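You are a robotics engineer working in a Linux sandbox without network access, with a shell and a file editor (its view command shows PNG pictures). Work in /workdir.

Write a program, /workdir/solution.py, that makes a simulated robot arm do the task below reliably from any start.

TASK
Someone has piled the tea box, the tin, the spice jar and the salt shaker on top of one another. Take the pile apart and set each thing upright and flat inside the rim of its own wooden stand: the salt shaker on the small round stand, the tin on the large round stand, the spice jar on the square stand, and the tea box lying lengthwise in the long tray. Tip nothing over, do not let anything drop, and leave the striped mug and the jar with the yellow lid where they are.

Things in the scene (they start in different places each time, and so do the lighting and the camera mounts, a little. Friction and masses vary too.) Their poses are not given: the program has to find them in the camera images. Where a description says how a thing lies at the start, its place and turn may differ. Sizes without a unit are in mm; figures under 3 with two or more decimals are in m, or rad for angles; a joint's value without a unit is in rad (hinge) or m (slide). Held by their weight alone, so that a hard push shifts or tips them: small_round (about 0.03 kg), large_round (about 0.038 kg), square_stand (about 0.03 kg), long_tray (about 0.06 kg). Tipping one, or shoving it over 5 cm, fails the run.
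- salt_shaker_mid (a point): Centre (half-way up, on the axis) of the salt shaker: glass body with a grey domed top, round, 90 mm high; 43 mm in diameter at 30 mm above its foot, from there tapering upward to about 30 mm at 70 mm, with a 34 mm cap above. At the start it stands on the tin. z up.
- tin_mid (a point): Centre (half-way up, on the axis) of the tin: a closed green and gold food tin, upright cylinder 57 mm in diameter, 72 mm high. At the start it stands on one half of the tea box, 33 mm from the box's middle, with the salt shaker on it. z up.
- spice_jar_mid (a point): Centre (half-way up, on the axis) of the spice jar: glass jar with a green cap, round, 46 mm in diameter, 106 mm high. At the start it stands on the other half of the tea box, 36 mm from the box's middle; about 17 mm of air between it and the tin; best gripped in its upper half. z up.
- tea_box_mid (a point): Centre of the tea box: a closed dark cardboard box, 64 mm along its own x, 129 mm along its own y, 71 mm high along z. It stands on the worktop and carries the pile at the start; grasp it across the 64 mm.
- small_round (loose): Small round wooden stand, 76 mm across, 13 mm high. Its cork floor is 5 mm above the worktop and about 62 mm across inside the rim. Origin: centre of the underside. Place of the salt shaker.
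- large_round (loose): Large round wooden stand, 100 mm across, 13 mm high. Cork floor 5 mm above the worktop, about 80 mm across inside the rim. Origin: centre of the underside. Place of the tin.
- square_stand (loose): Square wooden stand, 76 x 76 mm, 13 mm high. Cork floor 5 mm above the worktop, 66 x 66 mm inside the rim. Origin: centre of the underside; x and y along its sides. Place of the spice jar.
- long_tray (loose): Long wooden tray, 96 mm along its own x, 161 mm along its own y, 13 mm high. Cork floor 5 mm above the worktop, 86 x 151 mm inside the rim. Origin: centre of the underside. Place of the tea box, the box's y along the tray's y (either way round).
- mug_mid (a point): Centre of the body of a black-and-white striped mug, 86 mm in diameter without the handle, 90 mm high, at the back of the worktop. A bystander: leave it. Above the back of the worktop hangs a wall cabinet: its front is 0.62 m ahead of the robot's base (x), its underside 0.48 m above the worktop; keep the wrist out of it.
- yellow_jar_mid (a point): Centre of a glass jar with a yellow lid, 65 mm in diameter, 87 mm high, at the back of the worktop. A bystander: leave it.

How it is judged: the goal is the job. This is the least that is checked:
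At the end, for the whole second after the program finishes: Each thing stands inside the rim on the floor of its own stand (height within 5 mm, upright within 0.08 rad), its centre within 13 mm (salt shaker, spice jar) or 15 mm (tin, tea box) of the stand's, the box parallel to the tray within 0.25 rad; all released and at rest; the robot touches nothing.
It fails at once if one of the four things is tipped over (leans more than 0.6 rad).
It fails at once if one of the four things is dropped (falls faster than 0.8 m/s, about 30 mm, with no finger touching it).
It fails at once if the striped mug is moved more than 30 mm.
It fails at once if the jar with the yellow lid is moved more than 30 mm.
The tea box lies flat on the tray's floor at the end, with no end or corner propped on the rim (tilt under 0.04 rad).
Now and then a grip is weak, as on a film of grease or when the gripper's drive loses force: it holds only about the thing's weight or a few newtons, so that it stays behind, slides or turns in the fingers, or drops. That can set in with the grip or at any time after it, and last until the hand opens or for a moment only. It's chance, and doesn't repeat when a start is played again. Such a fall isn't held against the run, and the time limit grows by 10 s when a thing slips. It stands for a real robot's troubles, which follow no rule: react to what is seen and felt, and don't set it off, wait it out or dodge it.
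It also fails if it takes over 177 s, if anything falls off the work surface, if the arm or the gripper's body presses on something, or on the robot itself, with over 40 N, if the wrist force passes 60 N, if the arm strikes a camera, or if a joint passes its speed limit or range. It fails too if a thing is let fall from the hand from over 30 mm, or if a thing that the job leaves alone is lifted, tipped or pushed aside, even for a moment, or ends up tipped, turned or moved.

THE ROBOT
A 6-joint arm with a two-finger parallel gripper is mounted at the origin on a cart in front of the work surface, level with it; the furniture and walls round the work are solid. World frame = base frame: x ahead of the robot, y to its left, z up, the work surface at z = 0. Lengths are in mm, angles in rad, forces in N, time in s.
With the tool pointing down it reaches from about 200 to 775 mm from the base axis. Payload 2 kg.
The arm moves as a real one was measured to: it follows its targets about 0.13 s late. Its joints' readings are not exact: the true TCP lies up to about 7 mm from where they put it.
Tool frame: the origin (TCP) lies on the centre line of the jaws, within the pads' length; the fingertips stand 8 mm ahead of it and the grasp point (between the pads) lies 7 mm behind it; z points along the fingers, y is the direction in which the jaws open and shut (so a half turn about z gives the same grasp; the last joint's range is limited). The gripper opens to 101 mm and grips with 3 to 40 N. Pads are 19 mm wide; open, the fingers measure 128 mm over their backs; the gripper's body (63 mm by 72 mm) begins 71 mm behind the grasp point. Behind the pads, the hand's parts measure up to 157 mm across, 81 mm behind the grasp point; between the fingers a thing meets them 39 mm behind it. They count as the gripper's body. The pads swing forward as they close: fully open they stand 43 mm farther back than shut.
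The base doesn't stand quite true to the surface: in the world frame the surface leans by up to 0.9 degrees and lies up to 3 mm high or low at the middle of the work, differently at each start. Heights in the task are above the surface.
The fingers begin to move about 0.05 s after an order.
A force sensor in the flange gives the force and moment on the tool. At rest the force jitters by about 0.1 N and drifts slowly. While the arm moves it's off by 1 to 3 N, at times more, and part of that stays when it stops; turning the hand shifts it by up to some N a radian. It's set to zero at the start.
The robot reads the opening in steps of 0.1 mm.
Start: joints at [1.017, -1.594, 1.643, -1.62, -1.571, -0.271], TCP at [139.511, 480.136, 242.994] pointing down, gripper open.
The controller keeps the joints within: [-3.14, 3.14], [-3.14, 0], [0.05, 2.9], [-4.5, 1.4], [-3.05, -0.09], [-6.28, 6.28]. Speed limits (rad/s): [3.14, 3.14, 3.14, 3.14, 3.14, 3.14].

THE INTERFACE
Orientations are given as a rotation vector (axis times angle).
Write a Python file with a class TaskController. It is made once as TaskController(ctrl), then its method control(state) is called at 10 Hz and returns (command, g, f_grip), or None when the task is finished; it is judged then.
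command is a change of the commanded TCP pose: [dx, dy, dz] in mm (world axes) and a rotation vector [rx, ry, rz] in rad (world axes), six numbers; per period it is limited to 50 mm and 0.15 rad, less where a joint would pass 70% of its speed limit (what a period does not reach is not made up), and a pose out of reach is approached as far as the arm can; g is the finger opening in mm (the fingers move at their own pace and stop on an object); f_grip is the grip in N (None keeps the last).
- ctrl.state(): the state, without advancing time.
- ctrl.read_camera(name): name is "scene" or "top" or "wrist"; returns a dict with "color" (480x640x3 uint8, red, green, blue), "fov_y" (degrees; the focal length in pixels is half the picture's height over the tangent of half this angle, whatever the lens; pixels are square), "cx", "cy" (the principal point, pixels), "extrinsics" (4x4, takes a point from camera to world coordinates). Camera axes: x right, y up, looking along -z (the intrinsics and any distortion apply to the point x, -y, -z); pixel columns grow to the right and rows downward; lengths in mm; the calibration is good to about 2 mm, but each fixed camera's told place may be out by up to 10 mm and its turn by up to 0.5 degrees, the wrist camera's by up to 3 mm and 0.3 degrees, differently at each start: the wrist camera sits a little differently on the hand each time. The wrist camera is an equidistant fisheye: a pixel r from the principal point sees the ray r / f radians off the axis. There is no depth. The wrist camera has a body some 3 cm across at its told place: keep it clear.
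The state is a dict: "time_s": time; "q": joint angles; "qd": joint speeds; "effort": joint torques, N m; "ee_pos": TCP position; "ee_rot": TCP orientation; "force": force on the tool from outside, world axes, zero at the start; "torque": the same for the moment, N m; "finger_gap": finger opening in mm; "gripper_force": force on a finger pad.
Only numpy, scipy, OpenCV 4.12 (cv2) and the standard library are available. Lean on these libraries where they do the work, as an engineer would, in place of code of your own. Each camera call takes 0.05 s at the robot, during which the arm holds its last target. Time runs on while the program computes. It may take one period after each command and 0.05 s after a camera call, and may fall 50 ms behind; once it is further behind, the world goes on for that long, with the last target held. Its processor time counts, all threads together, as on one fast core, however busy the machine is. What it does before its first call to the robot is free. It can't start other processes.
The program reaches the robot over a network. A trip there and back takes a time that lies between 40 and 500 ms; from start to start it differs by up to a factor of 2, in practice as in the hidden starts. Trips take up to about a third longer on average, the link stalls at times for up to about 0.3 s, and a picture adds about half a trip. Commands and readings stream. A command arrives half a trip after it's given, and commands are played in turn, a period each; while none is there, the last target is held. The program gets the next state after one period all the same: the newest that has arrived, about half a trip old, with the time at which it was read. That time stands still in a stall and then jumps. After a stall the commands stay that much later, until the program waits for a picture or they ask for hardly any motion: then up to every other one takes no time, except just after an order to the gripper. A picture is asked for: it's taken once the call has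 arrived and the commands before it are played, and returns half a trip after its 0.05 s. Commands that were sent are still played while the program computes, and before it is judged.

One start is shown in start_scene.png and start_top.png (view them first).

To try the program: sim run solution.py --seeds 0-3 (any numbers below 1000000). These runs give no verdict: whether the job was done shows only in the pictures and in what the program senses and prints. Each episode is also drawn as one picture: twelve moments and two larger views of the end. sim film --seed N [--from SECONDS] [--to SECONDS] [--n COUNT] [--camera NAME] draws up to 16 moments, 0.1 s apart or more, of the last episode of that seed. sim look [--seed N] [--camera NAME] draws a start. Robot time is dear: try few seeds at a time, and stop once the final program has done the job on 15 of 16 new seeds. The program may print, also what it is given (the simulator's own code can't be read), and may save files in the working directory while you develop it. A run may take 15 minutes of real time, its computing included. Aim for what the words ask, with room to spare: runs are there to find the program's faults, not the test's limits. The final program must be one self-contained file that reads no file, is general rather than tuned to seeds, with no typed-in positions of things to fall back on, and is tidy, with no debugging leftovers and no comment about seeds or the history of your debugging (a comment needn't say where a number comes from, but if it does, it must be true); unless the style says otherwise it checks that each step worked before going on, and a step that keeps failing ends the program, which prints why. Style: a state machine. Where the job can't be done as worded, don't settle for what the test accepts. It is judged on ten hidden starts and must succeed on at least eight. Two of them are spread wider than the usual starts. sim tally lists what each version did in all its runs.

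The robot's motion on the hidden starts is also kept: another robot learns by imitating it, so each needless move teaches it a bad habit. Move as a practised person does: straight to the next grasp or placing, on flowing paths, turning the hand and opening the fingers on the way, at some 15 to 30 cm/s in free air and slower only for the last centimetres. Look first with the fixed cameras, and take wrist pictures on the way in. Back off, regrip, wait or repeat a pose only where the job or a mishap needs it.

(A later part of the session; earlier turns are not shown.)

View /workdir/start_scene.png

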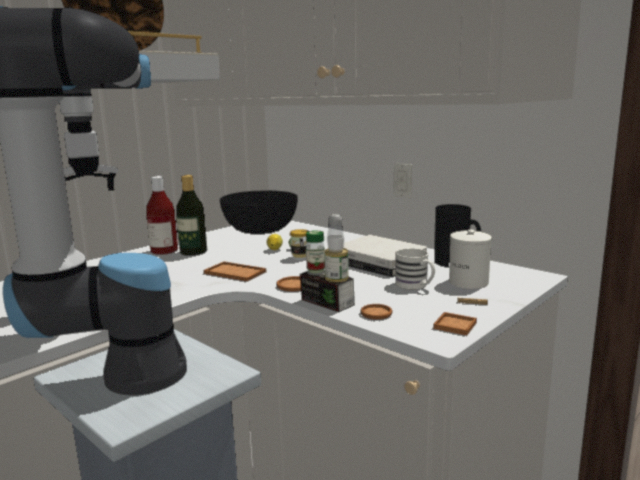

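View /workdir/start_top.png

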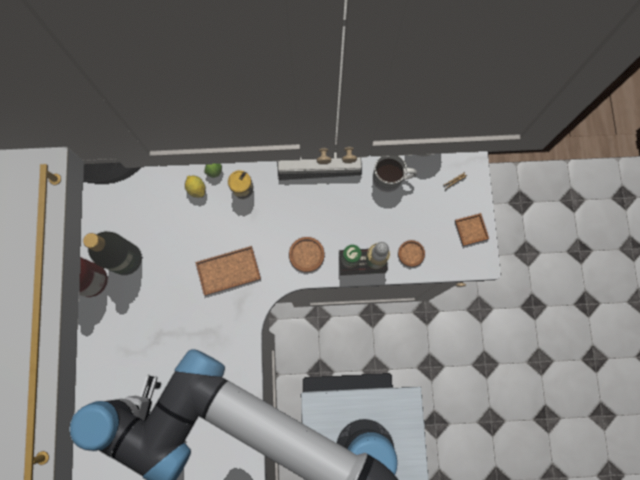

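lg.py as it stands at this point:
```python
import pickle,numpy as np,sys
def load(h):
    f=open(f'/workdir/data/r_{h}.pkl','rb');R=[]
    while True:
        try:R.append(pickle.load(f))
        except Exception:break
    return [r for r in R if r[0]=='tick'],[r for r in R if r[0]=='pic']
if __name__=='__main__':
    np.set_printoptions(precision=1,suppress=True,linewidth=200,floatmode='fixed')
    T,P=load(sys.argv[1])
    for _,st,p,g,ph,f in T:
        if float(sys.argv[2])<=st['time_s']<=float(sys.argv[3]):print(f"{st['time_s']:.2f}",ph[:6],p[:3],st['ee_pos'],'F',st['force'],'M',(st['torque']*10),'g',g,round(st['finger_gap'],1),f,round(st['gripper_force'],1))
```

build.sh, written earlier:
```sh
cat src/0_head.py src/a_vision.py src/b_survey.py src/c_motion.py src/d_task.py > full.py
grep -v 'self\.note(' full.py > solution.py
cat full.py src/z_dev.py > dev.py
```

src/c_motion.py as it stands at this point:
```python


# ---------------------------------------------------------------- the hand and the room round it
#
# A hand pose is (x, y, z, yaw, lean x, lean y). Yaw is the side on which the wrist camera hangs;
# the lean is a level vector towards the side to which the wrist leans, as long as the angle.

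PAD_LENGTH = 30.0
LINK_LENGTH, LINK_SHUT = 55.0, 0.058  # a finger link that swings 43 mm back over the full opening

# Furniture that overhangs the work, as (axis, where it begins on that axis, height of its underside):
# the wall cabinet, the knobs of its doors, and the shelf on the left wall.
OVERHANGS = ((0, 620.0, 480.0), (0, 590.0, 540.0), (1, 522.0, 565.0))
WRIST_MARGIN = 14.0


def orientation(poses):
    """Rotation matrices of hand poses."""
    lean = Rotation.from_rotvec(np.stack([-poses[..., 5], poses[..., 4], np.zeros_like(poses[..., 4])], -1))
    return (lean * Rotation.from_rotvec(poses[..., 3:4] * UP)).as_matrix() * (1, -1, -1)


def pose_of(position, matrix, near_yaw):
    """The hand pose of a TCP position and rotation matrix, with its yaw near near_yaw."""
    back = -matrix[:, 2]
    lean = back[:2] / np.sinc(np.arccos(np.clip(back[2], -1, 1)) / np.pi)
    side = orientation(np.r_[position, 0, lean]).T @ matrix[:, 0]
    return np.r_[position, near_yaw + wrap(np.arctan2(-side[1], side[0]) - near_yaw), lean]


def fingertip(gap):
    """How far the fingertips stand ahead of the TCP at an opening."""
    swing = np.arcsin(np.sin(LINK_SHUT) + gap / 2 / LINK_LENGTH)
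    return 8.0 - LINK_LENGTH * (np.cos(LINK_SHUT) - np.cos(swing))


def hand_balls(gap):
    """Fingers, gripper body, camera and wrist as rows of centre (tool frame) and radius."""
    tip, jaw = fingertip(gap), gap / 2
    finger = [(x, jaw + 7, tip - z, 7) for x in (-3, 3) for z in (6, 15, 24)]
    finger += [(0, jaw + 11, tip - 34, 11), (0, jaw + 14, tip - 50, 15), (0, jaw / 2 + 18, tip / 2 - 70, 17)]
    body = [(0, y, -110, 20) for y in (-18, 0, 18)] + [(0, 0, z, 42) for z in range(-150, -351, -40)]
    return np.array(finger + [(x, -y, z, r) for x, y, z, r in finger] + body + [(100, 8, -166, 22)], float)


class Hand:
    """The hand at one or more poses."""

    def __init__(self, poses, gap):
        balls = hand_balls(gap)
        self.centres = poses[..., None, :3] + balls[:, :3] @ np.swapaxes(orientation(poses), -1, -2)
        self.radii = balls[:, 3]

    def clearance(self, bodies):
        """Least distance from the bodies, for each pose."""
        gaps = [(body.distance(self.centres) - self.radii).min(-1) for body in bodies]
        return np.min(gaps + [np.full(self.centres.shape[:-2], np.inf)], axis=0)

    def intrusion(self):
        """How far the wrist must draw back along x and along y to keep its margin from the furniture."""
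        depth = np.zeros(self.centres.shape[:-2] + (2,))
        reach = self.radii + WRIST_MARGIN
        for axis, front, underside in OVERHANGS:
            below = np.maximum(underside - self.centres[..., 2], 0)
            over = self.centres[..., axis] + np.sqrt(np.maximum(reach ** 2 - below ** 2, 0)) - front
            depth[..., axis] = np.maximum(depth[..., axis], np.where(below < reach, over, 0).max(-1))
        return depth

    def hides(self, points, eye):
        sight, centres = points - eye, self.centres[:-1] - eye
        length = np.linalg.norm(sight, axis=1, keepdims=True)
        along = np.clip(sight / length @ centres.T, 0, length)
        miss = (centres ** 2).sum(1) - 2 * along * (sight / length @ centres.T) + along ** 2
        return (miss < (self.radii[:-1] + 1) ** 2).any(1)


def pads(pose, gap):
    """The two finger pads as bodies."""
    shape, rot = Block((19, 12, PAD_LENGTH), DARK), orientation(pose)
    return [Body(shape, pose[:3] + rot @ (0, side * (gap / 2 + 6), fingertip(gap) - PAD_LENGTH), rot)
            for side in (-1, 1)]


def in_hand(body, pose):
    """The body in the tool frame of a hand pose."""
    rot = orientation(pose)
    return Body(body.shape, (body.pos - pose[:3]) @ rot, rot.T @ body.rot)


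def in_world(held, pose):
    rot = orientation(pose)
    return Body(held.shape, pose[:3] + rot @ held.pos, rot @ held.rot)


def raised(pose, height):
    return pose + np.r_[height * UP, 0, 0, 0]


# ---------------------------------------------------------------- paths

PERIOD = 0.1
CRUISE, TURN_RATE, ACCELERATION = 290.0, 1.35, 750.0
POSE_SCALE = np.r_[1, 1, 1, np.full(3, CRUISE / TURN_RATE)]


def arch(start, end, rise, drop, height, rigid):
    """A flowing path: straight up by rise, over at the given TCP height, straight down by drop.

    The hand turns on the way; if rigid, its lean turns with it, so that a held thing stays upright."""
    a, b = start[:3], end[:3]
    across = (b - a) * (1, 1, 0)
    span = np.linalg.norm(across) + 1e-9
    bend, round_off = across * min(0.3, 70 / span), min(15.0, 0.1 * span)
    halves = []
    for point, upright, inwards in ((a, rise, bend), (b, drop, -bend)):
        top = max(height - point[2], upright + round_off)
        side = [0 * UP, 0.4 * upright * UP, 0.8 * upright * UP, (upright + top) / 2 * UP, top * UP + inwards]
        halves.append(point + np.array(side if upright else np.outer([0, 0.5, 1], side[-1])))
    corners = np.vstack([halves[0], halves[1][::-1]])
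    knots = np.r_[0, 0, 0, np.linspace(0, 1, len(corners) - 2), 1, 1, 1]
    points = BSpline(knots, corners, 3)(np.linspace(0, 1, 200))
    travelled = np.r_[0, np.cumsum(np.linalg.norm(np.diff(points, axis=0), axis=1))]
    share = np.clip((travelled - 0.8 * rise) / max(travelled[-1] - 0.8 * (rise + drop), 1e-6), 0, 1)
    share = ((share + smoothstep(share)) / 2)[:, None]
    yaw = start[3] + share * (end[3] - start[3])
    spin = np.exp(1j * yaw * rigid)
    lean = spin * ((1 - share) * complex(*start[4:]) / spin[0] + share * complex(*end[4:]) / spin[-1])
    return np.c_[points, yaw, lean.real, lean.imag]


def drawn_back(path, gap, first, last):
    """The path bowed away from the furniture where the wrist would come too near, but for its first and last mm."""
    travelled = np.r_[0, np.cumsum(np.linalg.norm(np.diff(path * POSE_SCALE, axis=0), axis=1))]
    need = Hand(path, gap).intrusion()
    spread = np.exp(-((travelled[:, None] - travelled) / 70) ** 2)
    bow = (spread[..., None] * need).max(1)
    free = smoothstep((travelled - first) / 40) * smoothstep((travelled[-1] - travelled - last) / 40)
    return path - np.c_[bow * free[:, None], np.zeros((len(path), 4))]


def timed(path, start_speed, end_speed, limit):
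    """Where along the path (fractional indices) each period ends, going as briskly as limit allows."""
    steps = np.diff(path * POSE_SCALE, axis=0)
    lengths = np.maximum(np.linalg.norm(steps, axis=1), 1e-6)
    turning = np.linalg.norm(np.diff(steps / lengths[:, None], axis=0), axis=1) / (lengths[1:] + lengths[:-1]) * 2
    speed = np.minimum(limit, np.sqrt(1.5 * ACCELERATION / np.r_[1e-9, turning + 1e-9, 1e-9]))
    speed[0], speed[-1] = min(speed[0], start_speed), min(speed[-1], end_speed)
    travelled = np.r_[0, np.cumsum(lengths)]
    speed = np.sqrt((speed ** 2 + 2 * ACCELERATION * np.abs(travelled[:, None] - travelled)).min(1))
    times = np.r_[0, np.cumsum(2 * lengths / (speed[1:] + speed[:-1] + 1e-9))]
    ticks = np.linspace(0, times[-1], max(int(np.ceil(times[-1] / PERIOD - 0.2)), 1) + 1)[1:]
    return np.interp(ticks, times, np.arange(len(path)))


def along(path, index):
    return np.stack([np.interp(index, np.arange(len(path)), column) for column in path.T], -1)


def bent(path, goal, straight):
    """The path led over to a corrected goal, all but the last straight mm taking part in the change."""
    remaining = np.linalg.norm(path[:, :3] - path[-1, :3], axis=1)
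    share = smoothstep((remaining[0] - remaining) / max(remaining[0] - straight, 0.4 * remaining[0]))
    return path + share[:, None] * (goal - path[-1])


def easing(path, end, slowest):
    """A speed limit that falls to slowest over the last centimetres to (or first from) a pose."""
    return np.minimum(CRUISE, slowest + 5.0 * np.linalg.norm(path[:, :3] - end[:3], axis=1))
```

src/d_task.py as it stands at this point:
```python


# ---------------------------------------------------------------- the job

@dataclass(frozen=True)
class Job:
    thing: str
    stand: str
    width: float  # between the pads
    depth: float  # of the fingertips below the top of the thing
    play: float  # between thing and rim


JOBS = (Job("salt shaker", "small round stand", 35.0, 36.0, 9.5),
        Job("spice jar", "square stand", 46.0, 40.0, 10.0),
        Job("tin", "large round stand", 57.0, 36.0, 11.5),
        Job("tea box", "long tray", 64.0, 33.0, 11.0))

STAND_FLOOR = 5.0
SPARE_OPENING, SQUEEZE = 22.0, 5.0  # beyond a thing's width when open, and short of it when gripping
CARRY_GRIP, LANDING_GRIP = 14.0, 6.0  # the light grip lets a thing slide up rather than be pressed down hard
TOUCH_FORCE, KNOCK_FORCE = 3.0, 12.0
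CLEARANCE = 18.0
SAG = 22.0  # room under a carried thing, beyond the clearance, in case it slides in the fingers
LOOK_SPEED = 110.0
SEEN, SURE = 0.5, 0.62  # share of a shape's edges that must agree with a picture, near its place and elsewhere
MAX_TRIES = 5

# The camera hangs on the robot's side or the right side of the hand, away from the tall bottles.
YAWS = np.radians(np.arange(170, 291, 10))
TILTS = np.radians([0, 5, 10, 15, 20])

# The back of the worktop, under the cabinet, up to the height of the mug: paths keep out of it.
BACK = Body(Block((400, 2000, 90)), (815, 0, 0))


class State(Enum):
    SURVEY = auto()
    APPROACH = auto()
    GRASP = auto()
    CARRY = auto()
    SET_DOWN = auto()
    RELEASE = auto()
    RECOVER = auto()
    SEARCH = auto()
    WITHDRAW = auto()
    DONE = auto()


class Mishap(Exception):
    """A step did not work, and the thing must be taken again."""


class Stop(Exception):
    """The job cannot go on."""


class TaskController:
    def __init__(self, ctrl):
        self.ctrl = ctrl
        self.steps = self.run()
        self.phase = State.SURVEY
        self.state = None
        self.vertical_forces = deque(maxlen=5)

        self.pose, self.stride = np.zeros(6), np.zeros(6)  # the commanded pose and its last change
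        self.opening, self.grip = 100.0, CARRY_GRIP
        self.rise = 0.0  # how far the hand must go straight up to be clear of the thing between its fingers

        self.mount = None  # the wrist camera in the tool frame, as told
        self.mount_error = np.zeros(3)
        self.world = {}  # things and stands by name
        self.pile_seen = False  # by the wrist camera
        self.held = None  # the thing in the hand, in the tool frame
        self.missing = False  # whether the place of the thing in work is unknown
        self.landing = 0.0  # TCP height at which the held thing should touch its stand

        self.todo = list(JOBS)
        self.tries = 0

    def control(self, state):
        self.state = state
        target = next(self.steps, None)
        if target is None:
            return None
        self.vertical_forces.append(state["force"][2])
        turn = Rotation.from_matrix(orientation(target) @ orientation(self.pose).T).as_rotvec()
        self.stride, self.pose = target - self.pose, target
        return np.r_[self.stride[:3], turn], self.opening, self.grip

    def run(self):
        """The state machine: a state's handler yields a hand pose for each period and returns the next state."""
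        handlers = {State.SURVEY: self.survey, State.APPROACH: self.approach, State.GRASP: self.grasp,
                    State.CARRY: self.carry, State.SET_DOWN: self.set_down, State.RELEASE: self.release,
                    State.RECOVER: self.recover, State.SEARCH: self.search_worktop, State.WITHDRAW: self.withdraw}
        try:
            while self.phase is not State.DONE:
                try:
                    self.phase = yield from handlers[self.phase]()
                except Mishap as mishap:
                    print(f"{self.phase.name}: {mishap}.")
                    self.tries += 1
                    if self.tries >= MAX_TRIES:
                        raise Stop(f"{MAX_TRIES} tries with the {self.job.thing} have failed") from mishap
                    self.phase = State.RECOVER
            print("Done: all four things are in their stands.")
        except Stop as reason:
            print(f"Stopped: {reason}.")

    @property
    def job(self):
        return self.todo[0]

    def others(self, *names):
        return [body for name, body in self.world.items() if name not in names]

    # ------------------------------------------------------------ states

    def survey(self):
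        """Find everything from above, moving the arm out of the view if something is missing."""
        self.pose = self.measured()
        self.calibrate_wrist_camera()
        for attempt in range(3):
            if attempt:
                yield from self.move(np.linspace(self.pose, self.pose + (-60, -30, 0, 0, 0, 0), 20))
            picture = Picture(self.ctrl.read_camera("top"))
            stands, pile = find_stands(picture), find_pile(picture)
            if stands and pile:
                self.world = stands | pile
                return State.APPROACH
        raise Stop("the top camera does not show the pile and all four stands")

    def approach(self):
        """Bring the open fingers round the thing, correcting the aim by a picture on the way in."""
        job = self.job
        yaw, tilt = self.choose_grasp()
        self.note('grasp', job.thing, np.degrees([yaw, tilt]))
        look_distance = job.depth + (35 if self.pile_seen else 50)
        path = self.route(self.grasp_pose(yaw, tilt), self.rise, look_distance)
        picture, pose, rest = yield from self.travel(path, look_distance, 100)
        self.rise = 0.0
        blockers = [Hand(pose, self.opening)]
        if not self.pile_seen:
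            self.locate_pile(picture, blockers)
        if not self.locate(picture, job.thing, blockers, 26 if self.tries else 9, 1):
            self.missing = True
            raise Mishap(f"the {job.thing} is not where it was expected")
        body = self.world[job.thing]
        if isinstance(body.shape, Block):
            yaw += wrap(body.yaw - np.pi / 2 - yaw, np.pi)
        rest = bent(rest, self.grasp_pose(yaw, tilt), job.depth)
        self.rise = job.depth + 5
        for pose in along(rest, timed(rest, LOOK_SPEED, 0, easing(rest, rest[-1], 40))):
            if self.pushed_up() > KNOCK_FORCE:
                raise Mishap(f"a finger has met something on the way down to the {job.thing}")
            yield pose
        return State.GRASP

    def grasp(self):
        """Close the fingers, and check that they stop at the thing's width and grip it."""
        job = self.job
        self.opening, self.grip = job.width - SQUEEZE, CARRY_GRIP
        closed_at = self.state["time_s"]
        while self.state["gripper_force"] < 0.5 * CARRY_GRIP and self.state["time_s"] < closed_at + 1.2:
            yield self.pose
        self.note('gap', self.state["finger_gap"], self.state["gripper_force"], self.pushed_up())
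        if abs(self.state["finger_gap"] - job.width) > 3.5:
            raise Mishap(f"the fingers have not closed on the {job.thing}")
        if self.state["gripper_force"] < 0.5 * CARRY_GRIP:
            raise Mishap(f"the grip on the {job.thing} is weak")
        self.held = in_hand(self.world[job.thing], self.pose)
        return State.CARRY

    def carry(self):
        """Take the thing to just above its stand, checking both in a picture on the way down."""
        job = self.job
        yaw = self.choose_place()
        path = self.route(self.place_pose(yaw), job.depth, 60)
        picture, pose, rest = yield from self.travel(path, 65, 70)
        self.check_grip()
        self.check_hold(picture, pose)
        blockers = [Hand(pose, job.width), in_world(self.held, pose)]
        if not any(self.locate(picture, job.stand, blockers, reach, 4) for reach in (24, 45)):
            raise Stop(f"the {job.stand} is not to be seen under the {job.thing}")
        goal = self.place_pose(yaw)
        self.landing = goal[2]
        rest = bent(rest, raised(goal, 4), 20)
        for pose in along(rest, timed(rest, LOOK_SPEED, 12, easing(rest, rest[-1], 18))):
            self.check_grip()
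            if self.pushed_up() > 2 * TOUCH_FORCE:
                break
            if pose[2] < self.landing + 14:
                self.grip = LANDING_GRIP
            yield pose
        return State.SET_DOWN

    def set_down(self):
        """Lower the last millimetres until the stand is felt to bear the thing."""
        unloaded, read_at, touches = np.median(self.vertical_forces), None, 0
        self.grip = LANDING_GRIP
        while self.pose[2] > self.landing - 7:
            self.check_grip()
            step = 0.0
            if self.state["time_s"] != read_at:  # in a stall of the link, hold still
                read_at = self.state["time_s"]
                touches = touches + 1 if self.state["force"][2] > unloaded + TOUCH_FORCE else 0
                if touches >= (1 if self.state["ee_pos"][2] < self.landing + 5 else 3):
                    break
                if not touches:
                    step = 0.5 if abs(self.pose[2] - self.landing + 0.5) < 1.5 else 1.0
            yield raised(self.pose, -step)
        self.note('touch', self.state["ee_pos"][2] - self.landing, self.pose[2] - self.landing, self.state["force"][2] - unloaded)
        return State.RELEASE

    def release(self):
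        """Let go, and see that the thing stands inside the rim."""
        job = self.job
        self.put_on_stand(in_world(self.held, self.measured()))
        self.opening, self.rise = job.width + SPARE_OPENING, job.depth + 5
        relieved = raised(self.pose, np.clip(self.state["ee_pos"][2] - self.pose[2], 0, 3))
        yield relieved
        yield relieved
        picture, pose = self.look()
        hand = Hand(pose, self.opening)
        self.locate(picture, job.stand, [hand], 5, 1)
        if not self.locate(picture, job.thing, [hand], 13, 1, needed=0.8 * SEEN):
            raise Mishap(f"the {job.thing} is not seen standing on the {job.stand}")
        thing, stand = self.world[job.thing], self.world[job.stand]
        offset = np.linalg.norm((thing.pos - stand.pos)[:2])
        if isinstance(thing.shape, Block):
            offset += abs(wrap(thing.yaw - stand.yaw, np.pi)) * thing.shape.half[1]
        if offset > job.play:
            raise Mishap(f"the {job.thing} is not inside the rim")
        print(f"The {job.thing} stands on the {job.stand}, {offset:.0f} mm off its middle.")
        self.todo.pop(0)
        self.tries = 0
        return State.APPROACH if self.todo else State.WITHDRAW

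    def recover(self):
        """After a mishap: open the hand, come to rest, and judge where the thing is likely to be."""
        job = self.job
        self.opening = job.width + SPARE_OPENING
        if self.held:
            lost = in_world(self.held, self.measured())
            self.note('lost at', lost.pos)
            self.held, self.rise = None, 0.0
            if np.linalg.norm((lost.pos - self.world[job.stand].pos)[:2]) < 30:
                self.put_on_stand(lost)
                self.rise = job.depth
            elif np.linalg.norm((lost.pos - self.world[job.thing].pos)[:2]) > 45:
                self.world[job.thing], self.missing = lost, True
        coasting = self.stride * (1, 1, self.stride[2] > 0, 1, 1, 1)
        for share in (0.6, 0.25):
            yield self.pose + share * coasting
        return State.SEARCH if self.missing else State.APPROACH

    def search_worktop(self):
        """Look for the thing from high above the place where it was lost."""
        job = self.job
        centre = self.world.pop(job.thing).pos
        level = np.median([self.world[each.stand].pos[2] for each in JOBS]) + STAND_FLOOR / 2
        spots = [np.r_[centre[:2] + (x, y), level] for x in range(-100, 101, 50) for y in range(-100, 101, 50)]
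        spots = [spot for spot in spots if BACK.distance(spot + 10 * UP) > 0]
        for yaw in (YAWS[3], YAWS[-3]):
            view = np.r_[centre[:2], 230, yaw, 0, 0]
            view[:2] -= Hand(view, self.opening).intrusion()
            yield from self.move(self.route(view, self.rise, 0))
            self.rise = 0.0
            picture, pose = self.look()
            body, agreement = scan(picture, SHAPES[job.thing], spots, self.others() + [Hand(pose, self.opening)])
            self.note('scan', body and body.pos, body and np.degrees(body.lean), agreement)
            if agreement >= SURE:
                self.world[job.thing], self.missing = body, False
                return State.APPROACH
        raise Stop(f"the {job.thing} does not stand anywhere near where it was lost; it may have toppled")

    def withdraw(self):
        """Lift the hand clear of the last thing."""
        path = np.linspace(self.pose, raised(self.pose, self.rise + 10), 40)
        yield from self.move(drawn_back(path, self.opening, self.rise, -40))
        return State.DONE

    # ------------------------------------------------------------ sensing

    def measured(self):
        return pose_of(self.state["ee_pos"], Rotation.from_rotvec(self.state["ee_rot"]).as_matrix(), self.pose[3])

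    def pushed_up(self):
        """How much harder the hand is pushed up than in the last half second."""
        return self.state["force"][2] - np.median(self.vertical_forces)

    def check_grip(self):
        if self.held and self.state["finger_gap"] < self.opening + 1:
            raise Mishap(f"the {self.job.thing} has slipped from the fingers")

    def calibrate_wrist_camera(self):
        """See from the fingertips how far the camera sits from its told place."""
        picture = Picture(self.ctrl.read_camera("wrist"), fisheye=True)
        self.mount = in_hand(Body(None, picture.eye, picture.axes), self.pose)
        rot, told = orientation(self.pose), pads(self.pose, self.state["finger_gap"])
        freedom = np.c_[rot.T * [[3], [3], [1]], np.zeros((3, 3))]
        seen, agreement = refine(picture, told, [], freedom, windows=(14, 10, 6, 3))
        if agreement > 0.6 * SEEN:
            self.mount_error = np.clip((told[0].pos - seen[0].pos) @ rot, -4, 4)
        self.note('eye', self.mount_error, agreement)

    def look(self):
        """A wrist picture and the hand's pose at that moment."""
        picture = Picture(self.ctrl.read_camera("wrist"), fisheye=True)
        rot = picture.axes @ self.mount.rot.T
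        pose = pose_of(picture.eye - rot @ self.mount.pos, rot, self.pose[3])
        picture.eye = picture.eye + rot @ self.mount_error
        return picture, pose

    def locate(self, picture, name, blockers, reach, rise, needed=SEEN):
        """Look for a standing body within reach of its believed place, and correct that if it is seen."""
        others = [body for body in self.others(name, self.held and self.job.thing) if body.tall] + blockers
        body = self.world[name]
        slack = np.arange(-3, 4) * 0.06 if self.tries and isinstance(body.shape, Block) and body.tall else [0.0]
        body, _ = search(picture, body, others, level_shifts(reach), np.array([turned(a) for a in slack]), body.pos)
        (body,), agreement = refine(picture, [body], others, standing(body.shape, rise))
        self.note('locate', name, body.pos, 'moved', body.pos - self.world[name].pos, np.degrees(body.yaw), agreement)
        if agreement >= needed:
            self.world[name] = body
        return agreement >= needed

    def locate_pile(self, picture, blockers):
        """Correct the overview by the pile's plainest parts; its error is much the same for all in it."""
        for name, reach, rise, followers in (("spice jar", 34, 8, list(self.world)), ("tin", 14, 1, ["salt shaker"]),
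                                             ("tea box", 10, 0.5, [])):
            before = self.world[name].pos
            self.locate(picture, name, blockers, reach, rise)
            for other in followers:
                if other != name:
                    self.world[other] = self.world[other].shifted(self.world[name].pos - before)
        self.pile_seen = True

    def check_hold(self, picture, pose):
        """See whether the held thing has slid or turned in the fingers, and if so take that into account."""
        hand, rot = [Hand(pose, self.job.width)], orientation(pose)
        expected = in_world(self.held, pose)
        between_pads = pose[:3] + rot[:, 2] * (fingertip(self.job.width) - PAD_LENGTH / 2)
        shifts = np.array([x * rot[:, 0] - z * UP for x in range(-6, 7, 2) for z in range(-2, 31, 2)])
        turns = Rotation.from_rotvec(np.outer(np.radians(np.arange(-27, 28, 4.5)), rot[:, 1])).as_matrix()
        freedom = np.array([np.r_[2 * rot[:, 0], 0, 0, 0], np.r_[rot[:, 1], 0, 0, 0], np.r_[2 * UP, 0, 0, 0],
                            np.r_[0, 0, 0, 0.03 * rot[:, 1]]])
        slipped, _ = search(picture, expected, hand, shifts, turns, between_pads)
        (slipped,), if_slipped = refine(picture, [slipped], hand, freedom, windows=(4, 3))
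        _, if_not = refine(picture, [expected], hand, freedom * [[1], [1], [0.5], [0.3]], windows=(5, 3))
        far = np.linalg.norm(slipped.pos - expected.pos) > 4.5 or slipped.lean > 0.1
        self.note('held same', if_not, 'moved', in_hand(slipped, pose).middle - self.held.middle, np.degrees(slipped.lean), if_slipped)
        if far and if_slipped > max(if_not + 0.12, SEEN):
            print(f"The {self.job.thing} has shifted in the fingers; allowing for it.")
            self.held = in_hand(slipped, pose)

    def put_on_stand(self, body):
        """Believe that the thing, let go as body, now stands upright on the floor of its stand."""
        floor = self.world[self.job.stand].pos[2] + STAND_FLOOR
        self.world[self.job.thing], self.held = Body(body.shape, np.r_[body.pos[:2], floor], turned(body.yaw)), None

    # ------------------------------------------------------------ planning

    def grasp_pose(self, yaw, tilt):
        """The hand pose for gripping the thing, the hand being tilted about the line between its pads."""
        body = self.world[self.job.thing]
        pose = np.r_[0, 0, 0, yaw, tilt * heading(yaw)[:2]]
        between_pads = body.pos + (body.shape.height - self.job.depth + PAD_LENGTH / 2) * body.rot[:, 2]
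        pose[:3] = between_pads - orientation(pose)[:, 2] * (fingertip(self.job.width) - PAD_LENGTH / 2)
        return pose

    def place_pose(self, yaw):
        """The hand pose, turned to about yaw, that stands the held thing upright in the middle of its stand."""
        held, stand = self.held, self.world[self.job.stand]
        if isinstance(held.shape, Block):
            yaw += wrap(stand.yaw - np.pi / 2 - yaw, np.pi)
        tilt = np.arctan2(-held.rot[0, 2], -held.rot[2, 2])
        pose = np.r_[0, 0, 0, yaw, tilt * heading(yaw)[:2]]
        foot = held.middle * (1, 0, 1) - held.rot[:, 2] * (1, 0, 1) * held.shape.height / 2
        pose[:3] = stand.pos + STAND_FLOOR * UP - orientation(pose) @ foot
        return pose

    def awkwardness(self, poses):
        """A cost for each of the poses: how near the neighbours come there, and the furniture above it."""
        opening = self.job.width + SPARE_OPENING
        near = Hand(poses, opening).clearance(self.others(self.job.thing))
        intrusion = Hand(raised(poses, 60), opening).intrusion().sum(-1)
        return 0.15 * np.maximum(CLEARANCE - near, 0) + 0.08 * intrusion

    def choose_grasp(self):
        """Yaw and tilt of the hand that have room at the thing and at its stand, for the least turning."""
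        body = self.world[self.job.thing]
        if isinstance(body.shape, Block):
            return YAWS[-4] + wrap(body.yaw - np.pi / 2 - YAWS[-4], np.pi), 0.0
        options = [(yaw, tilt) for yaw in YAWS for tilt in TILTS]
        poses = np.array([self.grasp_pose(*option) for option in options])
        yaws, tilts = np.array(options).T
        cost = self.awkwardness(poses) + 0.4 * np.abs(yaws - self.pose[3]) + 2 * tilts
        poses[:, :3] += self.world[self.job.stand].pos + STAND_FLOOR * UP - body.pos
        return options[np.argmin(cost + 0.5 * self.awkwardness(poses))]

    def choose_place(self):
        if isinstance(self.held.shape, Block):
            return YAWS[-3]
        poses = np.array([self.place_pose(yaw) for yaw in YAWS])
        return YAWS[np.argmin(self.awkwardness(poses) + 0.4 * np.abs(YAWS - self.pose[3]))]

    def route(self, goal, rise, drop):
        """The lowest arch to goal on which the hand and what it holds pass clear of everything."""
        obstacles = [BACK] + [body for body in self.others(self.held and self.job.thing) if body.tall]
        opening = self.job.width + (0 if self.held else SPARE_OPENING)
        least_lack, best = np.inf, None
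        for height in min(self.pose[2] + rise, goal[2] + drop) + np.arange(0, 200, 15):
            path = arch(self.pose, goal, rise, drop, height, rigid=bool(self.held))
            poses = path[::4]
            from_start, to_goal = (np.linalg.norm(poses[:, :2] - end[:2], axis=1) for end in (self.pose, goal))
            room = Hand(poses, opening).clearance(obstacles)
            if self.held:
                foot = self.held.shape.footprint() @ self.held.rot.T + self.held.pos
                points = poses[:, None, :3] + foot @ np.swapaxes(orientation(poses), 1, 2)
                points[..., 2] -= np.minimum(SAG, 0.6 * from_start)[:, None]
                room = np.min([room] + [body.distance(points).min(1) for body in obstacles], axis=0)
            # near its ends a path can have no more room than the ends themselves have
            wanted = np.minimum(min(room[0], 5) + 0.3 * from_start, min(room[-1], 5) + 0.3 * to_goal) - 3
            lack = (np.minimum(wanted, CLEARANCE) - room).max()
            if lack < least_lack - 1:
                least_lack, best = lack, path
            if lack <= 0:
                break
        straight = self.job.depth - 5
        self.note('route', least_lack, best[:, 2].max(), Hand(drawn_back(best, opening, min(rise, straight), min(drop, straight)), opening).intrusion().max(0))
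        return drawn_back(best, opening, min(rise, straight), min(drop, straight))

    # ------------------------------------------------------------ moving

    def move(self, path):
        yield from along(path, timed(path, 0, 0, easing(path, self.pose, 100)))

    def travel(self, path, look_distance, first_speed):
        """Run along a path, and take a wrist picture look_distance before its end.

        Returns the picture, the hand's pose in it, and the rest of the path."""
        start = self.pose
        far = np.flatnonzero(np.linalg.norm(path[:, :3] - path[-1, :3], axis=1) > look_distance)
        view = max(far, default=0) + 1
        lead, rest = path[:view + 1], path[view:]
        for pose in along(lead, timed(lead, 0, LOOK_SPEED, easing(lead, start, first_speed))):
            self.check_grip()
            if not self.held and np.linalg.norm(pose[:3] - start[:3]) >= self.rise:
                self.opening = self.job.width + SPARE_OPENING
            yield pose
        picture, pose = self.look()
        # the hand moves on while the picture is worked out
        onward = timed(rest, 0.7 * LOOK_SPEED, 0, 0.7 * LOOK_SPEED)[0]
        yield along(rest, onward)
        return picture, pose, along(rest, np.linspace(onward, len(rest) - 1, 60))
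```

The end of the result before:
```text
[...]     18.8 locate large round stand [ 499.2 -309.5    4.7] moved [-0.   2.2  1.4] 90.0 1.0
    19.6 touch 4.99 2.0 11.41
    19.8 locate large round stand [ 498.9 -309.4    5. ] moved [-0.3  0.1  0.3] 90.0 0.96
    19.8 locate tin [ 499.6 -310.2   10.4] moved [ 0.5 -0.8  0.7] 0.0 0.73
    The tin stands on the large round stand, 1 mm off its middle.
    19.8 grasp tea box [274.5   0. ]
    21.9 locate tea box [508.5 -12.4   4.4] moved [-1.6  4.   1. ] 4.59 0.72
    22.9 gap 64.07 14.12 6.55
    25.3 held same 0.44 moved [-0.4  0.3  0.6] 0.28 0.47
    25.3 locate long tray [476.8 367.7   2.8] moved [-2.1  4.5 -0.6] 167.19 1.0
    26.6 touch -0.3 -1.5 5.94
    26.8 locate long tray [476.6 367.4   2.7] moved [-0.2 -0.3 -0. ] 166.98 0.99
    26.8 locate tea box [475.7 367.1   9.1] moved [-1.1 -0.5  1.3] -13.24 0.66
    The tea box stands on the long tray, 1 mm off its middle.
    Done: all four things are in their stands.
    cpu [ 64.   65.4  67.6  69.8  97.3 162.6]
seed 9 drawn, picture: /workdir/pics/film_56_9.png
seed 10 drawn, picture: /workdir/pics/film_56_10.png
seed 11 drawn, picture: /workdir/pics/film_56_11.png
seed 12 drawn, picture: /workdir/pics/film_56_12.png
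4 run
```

```bash
cd /workdir; cat > plot.py <<'E'
import lg,sys,cv2,numpy as np
rows=[]
for h in sys.argv[1:]:
    T,P=lg.load(h);t=np.array([r[1]['time_s'] for r in T]);p=np.array([r[1]['ee_pos'] for r in T]);k=np.r_[True,np.diff(t)>0.02];t,p=t[k],p[k]
    v=np.linalg.norm(np.diff(p,axis=0),axis=1)/np.diff(t);g=np.array([r[1]['finger_gap'] for r in T])[k];F=np.array([r[1]['force'][2] for r in T])[k]
    im=np.full((420,1800,3),255,np.uint8)
    for y in (0,100,200,300):cv2.line(im,(0,380-y),(1100,380-y),(220,220,220))
    pl=lambda x,y,c:cv2.polylines(im,[np.c_[x,y].astype(np.int32)],False,c,1,cv2.LINE_AA)
    pl(t[1:]*30,380-v,(0,0,255));pl(t*30,380-g,(0,160,0));pl(t*30,380-F*3,(255,0,0))
    pl(1450-p[:,1]*.7,410-p[:,2]*.7,(0,0,0));pl(1450-p[:,1]*.7,180-(p[:,0]-350)*.7,(150,0,150))
    for q in p:cv2.circle(im,(int(1450-q[1]*.7),int(410-q[2]*.7)),1,(0,0,255),-1)
    rows.append(im);print(h,'still share',np.sum(np.diff(t)[v<15])/t[-1])
cv2.imwrite('a.png',np.vstack(rows))
E
python3 plot.py 4b444d 23cd1e 91d4b3
```

View /workdir/a.png

View /workdir/pics/film_56_11.png

```text
4b444d still share 0.18575624316369185
23cd1e still share 0.2419885191996879
91d4b3 still share 0.2111684330480181
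```

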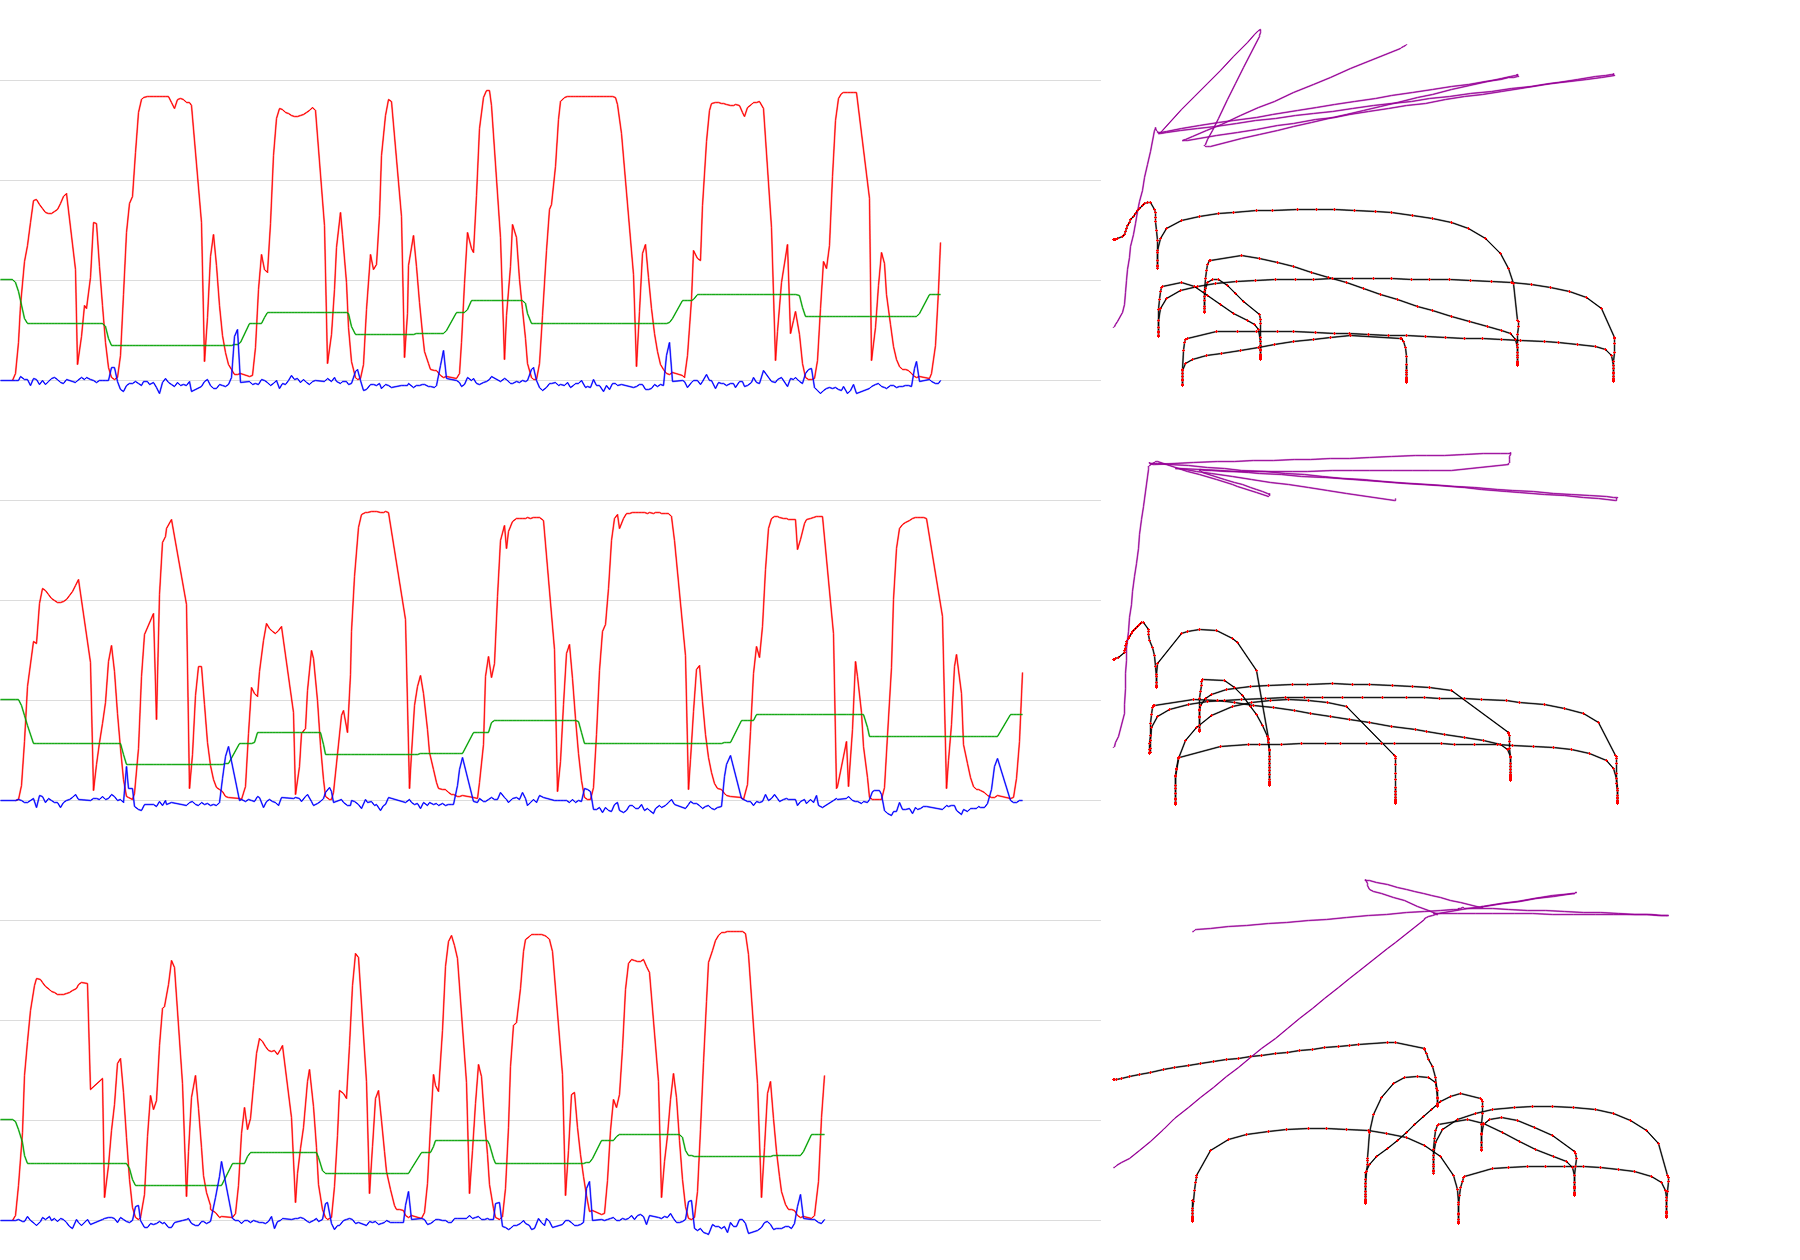

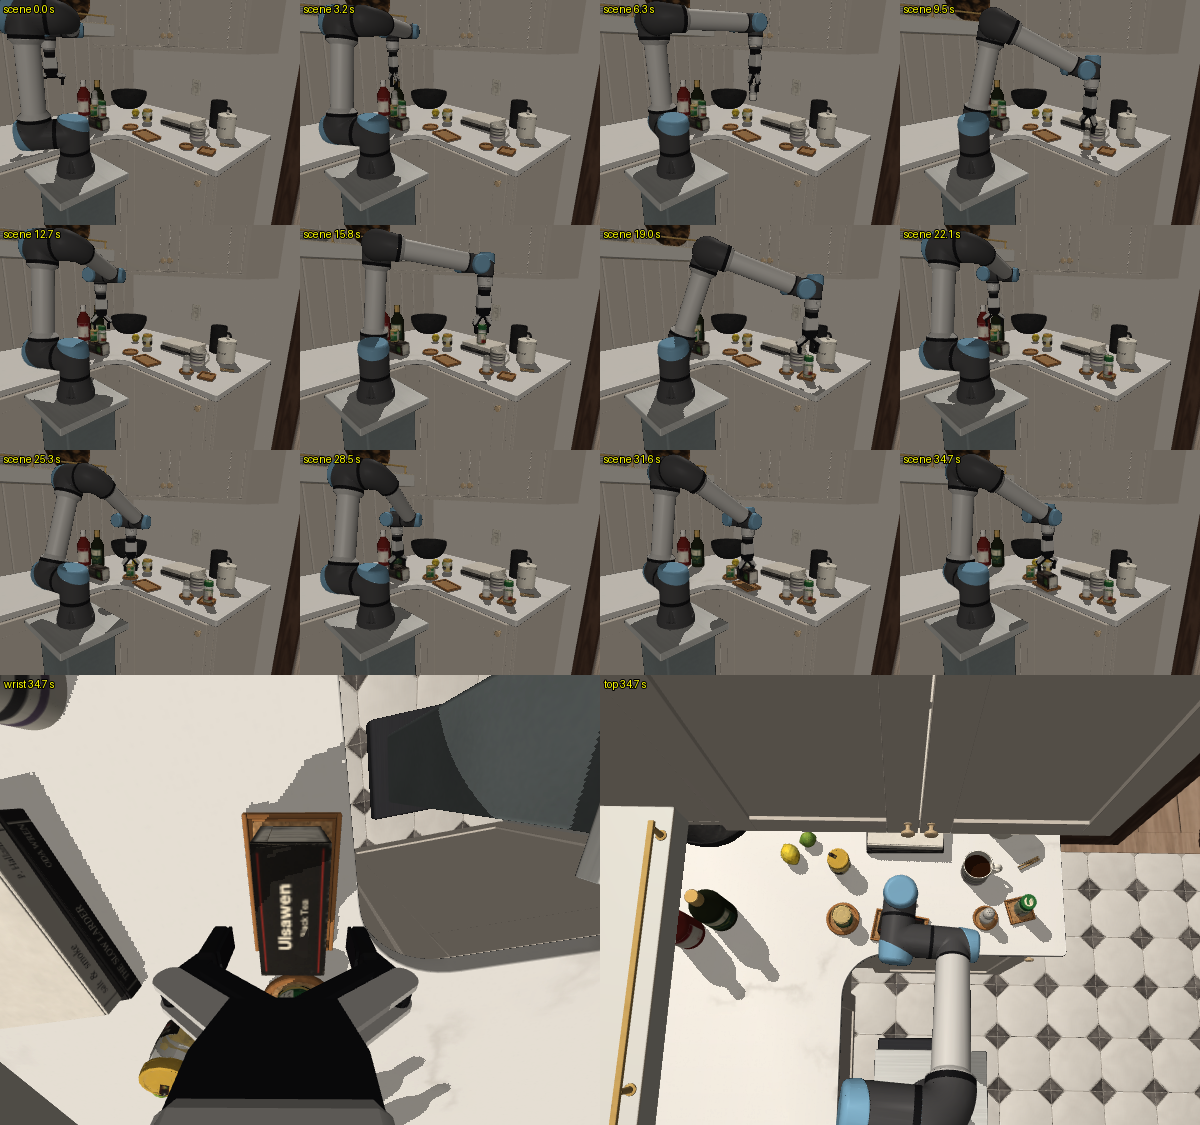

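```bash
cd /workdir; python3 - <<'E'
s=open('src/c_motion.py').read()
s=s.replace("min(15.0, 0.1 * span)","min(25.0, 0.15 * span)")
s=s.replace('''    share = ((share + smoothstep(share)) / 2)[:, None]
''','''    share = np.cumsum(smoothstep(4 * share) * smoothstep(4 - 4 * share) * np.gradient(travelled) + 1e-9)[:, None]
    share = (share - share[0]) / (share[-1] - share[0])
''')
open('src/c_motion.py','w').write(s)
s=open('src/d_task.py').read()
s=s.replace("step = 0.5 if abs(self.pose[2] - self.landing + 0.5) < 1.5 else 1.0","step = 0.7 if abs(self.pose[2] - self.landing + 0.5) < 1.5 else 1.3")
s=s.replace("14.0, 6.0","14.0, 5.0").replace("timed(rest, LOOK_SPEED, 12, easing(rest, rest[-1], 18))","timed(rest, LOOK_SPEED, 15, easing(rest, rest[-1], 22))")
s=s.replace("self.route(self.place_pose(yaw), job.depth, 60)","self.route(self.place_pose(yaw), job.depth + 3, 55)")
open('src/d_task.py','w').write(s)
E
cat > src/y_fake.py <<'E'


_Dev = TaskController
class TaskController(_Dev):
    """Test harness. FAKE[thing] = ('slide', mm, deg): grips higher / tilted without knowing it;
    ('open', n): the fingers give way at the n-th period of the carry; ('low', z): they give way z above the stand."""
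    def __init__(s, c):
        super().__init__(c); s.n = 0; s.done = set(); s.left = 0; s.true = False
    def kind(s):
        return FAKE.get(s.job.thing, (None,)) if s.todo and s.job.thing not in s.done else (None,)
    def grasp_pose(s, yaw, tilt):
        k = s.kind(); s.last = yaw, tilt
        if k[0] == 'slide' and not s.true:
            return raised(super().grasp_pose(yaw, tilt + np.radians(k[2])), k[1])
        return super().grasp_pose(yaw, tilt)
    def grasp(s):
        r = yield from super().grasp()
        if s.kind()[0] == 'slide':
            s.true = True; real = s.held; s.held = in_hand(s.world[s.job.thing], s.grasp_pose(*s.last)); s.true = False
            s.note('FAKE true shift', real.middle - s.held.middle, s.kind()); s.done.add(s.job.thing)
        return r
    def control(s, st):
        r = super().control(st)
        if r is None: return r
        s.n = s.n + 1 if s.phase is State.CARRY else 0
        k = s.kind()
        if (k[0] == 'open' and s.n == k[1]) or (k[0] == 'low' and s.n > 12 and s.stride[2] < 0 and in_world(s.held, s.pose).pos[2] < k[1]):
            s.done.add(s.job.thing); s.left = k[2]; s.g = st['finger_gap'] + 1.5; s.note('FAKE gives way')
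        if s.left:
            s.left -= 1; return r[0], s.g, r[2]
        return r
E
cat > fake.sh <<'E'
sh build.sh; (cat dev.py; echo "FAKE=$1"; cat src/y_fake.py) > fake.py; sim run fake.py --seeds $2 | grep -v -e route -e drawn
E
sh fake.sh "{'salt shaker':('slide',14,0),'spice jar':('slide',0,13),'tin':('slide',18,-8),'tea box':('slide',6,10)}" 13; sh fake.sh "{'salt shaker':('open',1,6),'spice jar':('open',2,6),'tin':('low',62,5),'tea box':('open',12,4)}" 15,16
```

```text
seed 13: ran (33.98 s)
  peaks (forces smoothed over 0.04 s; joint_speed as a share of its limit): {'wrist_N': 12.68, 'joint_speed': 0.41}
  printed:
    log 236c2a
    0.0 eye [-1.6 -1.6  0.1] 0.46
    0.0 grasp salt shaker [170.   5.]
    2.9 locate spice jar [537.4 439.4  73.8] moved [-6.6 -6.6  2.8] 0.0 0.88
    2.9 locate tin [530.4 370.5  73.8] moved [ 0.2 -0.3 -0. ] 0.0 0.87
    2.9 locate tea box [533.  405.5   2.9] moved [-0.6  1.9  0. ] 175.57 0.98
    2.9 locate salt shaker [530.6 365.6 145.8] moved [ 0.2 -4.9  0. ] 0.0 0.81
    4.0 gap 32.6 13.15 1.12
    4.0 FAKE true shift [ 1.2  0.  13.9] ('slide', 14, 0)
    5.6 held same 0.42 moved [0.4 0.1 9.7] 4.16 0.79
    The salt shaker has shifted in the fingers; allowing for it.
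    5.6 locate small round stand [558.6 225.3   1.3] moved [-2.2  0.6 -1.5] 90.0 1.0
    6.5 touch 4.23 1.4 12.63
    6.7 locate small round stand [559.6 224.6   1.4] moved [ 1.  -0.6  0.1] 90.0 0.97
    6.7 locate salt shaker [558.1 224.3   6.6] moved [-1.2 -1.3  0.3] 0.0 0.82
    The salt shaker stands on the small round stand, 2 mm off its middle.
    6.7 grasp spice jar [230.   0.]
    9.1 locate spice jar [535.4 440.6  74.4] moved [-1.9  1.2  0.6] 0.0 0.82
    10.1 gap 45.94 14.18 2.75
    10.1 FAKE true shift [ 6.3  0.  -0.7] ('slide', 0, 13)
    14.2 held same 0.47 moved [ 7.   0.1 -3.1] 13.06 0.75
    The spice jar has shifted in the fingers; allowing for it.
    14.2 locate square stand [ 495.6 -333.4    2.4] moved [-2.9  0.4 -0.4] 20.19 1.0
    15.6 touch -0.22 -2.0 6.72
    15.8 locate square stand [ 495.7 -333.1    2.3] moved [ 0.1  0.3 -0.1] 20.14 1.0
    15.8 locate spice jar [ 495.1 -334.3    8. ] moved [-0.6 -1.   0.6] 0.0 0.72
    The spice jar stands on the square stand, 1 mm off its middle.
    15.8 grasp tin [270.   0.]
    19.4 locate tin [530.4 371.   74.3] moved [-0.   0.5  0.6] 0.0 0.88
    20.4 gap 56.77 15.42 3.28
    20.4 FAKE true shift [-4.6  0.  17.7] ('slide', 18, -8)
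    23.1 held same 0.38 moved [-3.9  0.1 15.7] 8.26 0.87
    The tin has shifted in the fingers; allowing for it.
    23.1 locate large round stand [ 525.7 -111.4    0.4] moved [-3.9  0.1 -2.4] 180.0 0.99
    24.4 touch 1.65 -2.0 13.69
    24.6 locate large round stand [ 526.7 -111.2    0.3] moved [ 1.   0.3 -0.1] 180.0 0.99
    24.6 locate tin [ 525.7 -111.2    6.9] moved [-0.1  0.4  1.5] 0.0 0.8
    The tin stands on the large round stand, 1 mm off its middle.
    24.6 grasp tea box [265.6   0. ]
    27.7 locate tea box [530.5 404.4   3.7] moved [-2.6 -1.1  0.9] 176.01 0.83
    28.6 gap 63.84 17.54 5.54
    28.6 FAKE true shift [4.1 0.  5.6] ('slide', 6, 10)
    30.8 held same 0.16 moved [3.1 0.6 3.5] 8.62 0.48
    30.8 locate long tray [514.3  69.7   2.7] moved [-3.3  0.6 -0.1] 5.82 0.94
    31.7 touch 3.49 0.1 12.65
    31.9 locate long tray [514.7  70.    2.9] moved [0.4 0.2 0.2] 5.78 1.0
    31.9 locate tea box [514.6  69.8   7.7] moved [-0.1  0.2  0.1] -174.27 0.62
    The tea box stands on the long tray, 0 mm off its middle.
    Done: all four things are in their stands.
    cpu [ 67.6  69.2  74.9  76.  101.4 131.3]
1 run
seed 15: ran (11.15 s, 0.28 s of it while the program computed)
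  peaks (forces smoothed over 0.04 s; joint_speed as a share of its limit): {'wrist_N': 5.48, 'joint_speed': 0.45}
  printed:
    log 826111
    0.0 eye [-2.2  2.6  0.1] 0.46
    0.0 grasp salt shaker [170.   0.]
    2.7 locate spice jar [408.7 364.4  69.3] moved [ 8.7 -7.6 -1.7] 0.0 0.85
    2.7 locate tin [398.4 295.7  69.3] moved [ 0.4 -0.6  0. ] 0.0 0.81
    2.7 locate tea box [405.2 330.2  -1.6] moved [2.1 1.4 0.1] 173.3 0.94
    2.7 locate salt shaker [399.7 290.6 141.3] moved [ 1.3 -5.1 -0.1] 0.0 0.81
    3.9 gap 35.0 12.15 5.13
    3.9 FAKE gives way
    CARRY: the salt shaker has slipped from the fingers.
    4.9 lost at [416.  226.6 191.6]
    6.1 scan [500.4 190.6   1.3] 0.2 0.61
    9.2 scan [501.1 189.6   0.7] 2.0 0.57
    Stopped: the salt shaker does not stand anywhere near where it was lost; it may have toppled.
    cpu [ 11.   14.2 114.3 174.  368.5 372.2]
seed 16: ran (23.87 s, 0.33 s of it while the program computed)
  peaks (forces smoothed over 0.04 s; joint_speed as a share of its limit): {'wrist_N': 14.75, 'joint_speed': 0.43}
  printed:
    log 173bf4
    0.0 eye [-0.2  0.5  0.1] 0.48
    0.0 grasp salt shaker [170.   0.]
    3.8 locate spice jar [492.6  61.8  73.3] moved [10.6  7.8  2.3] 0.0 0.81
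    3.8 locate tin [516.   -4.5  73.3] moved [-1.3 -1.8 -0. ] 0.0 0.86
    3.8 locate tea box [506.7  27.7   2.3] moved [ 1.2 -0.5  0. ] -163.74 1.0
    3.8 locate salt shaker [516.2  -1.  145.4] moved [0.1 3.5 0.2] 0.0 0.75
    4.9 gap 35.11 11.91 6.38
    4.9 FAKE gives way
    CARRY: the salt shaker has slipped from the fingers.
    5.8 lost at [510.2 -40.5 196.4]
    6.0 grasp salt shaker [170.   0.]
    7.4 locate salt shaker [516.5  -0.1 145.7] moved [0.3 0.9 0.3] 0.0 0.82
    8.4 gap 35.0 12.22 4.57
    10.4 held same 0.85 moved [-1.5 -0.  -1. ] 3.67 0.86
    10.4 locate small round stand [ 475.7 -209.3    5. ] moved [-4.9  1.7  2.7] 90.0 0.93
    11.7 touch -0.59 -3.3 6.7
    11.9 locate small round stand [ 476.3 -209.7    5.4] moved [ 0.6 -0.4  0.4] 90.0 1.0
    11.9 locate salt shaker [ 475.8 -209.2   10.5] moved [-0.1  0.1  0.5] 0.0 0.81
    The salt shaker stands on the small round stand, 1 mm off its middle.
    11.9 grasp spice jar [260.   0.]
    14.8 locate spice jar [489.4  63.5  73.9] moved [-3.2  1.7  0.6] 0.0 0.82
    16.0 gap 45.94 14.04 4.01
    16.1 FAKE gives way
    CARRY: the spice jar has slipped from the fingers.
    17.1 lost at [495.6   0.4 194.2]
    18.7 scan [441.1  21.3   4.7] 3.06 0.43
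    22.0 scan [483.3 118.5   5.5] 1.19 0.51
    Stopped: the spice jar does not stand anywhere near where it was lost; it may have toppled.
    cpu [ 68.6  75.7 105.3 154.  417.4 429.2]
2 run
```

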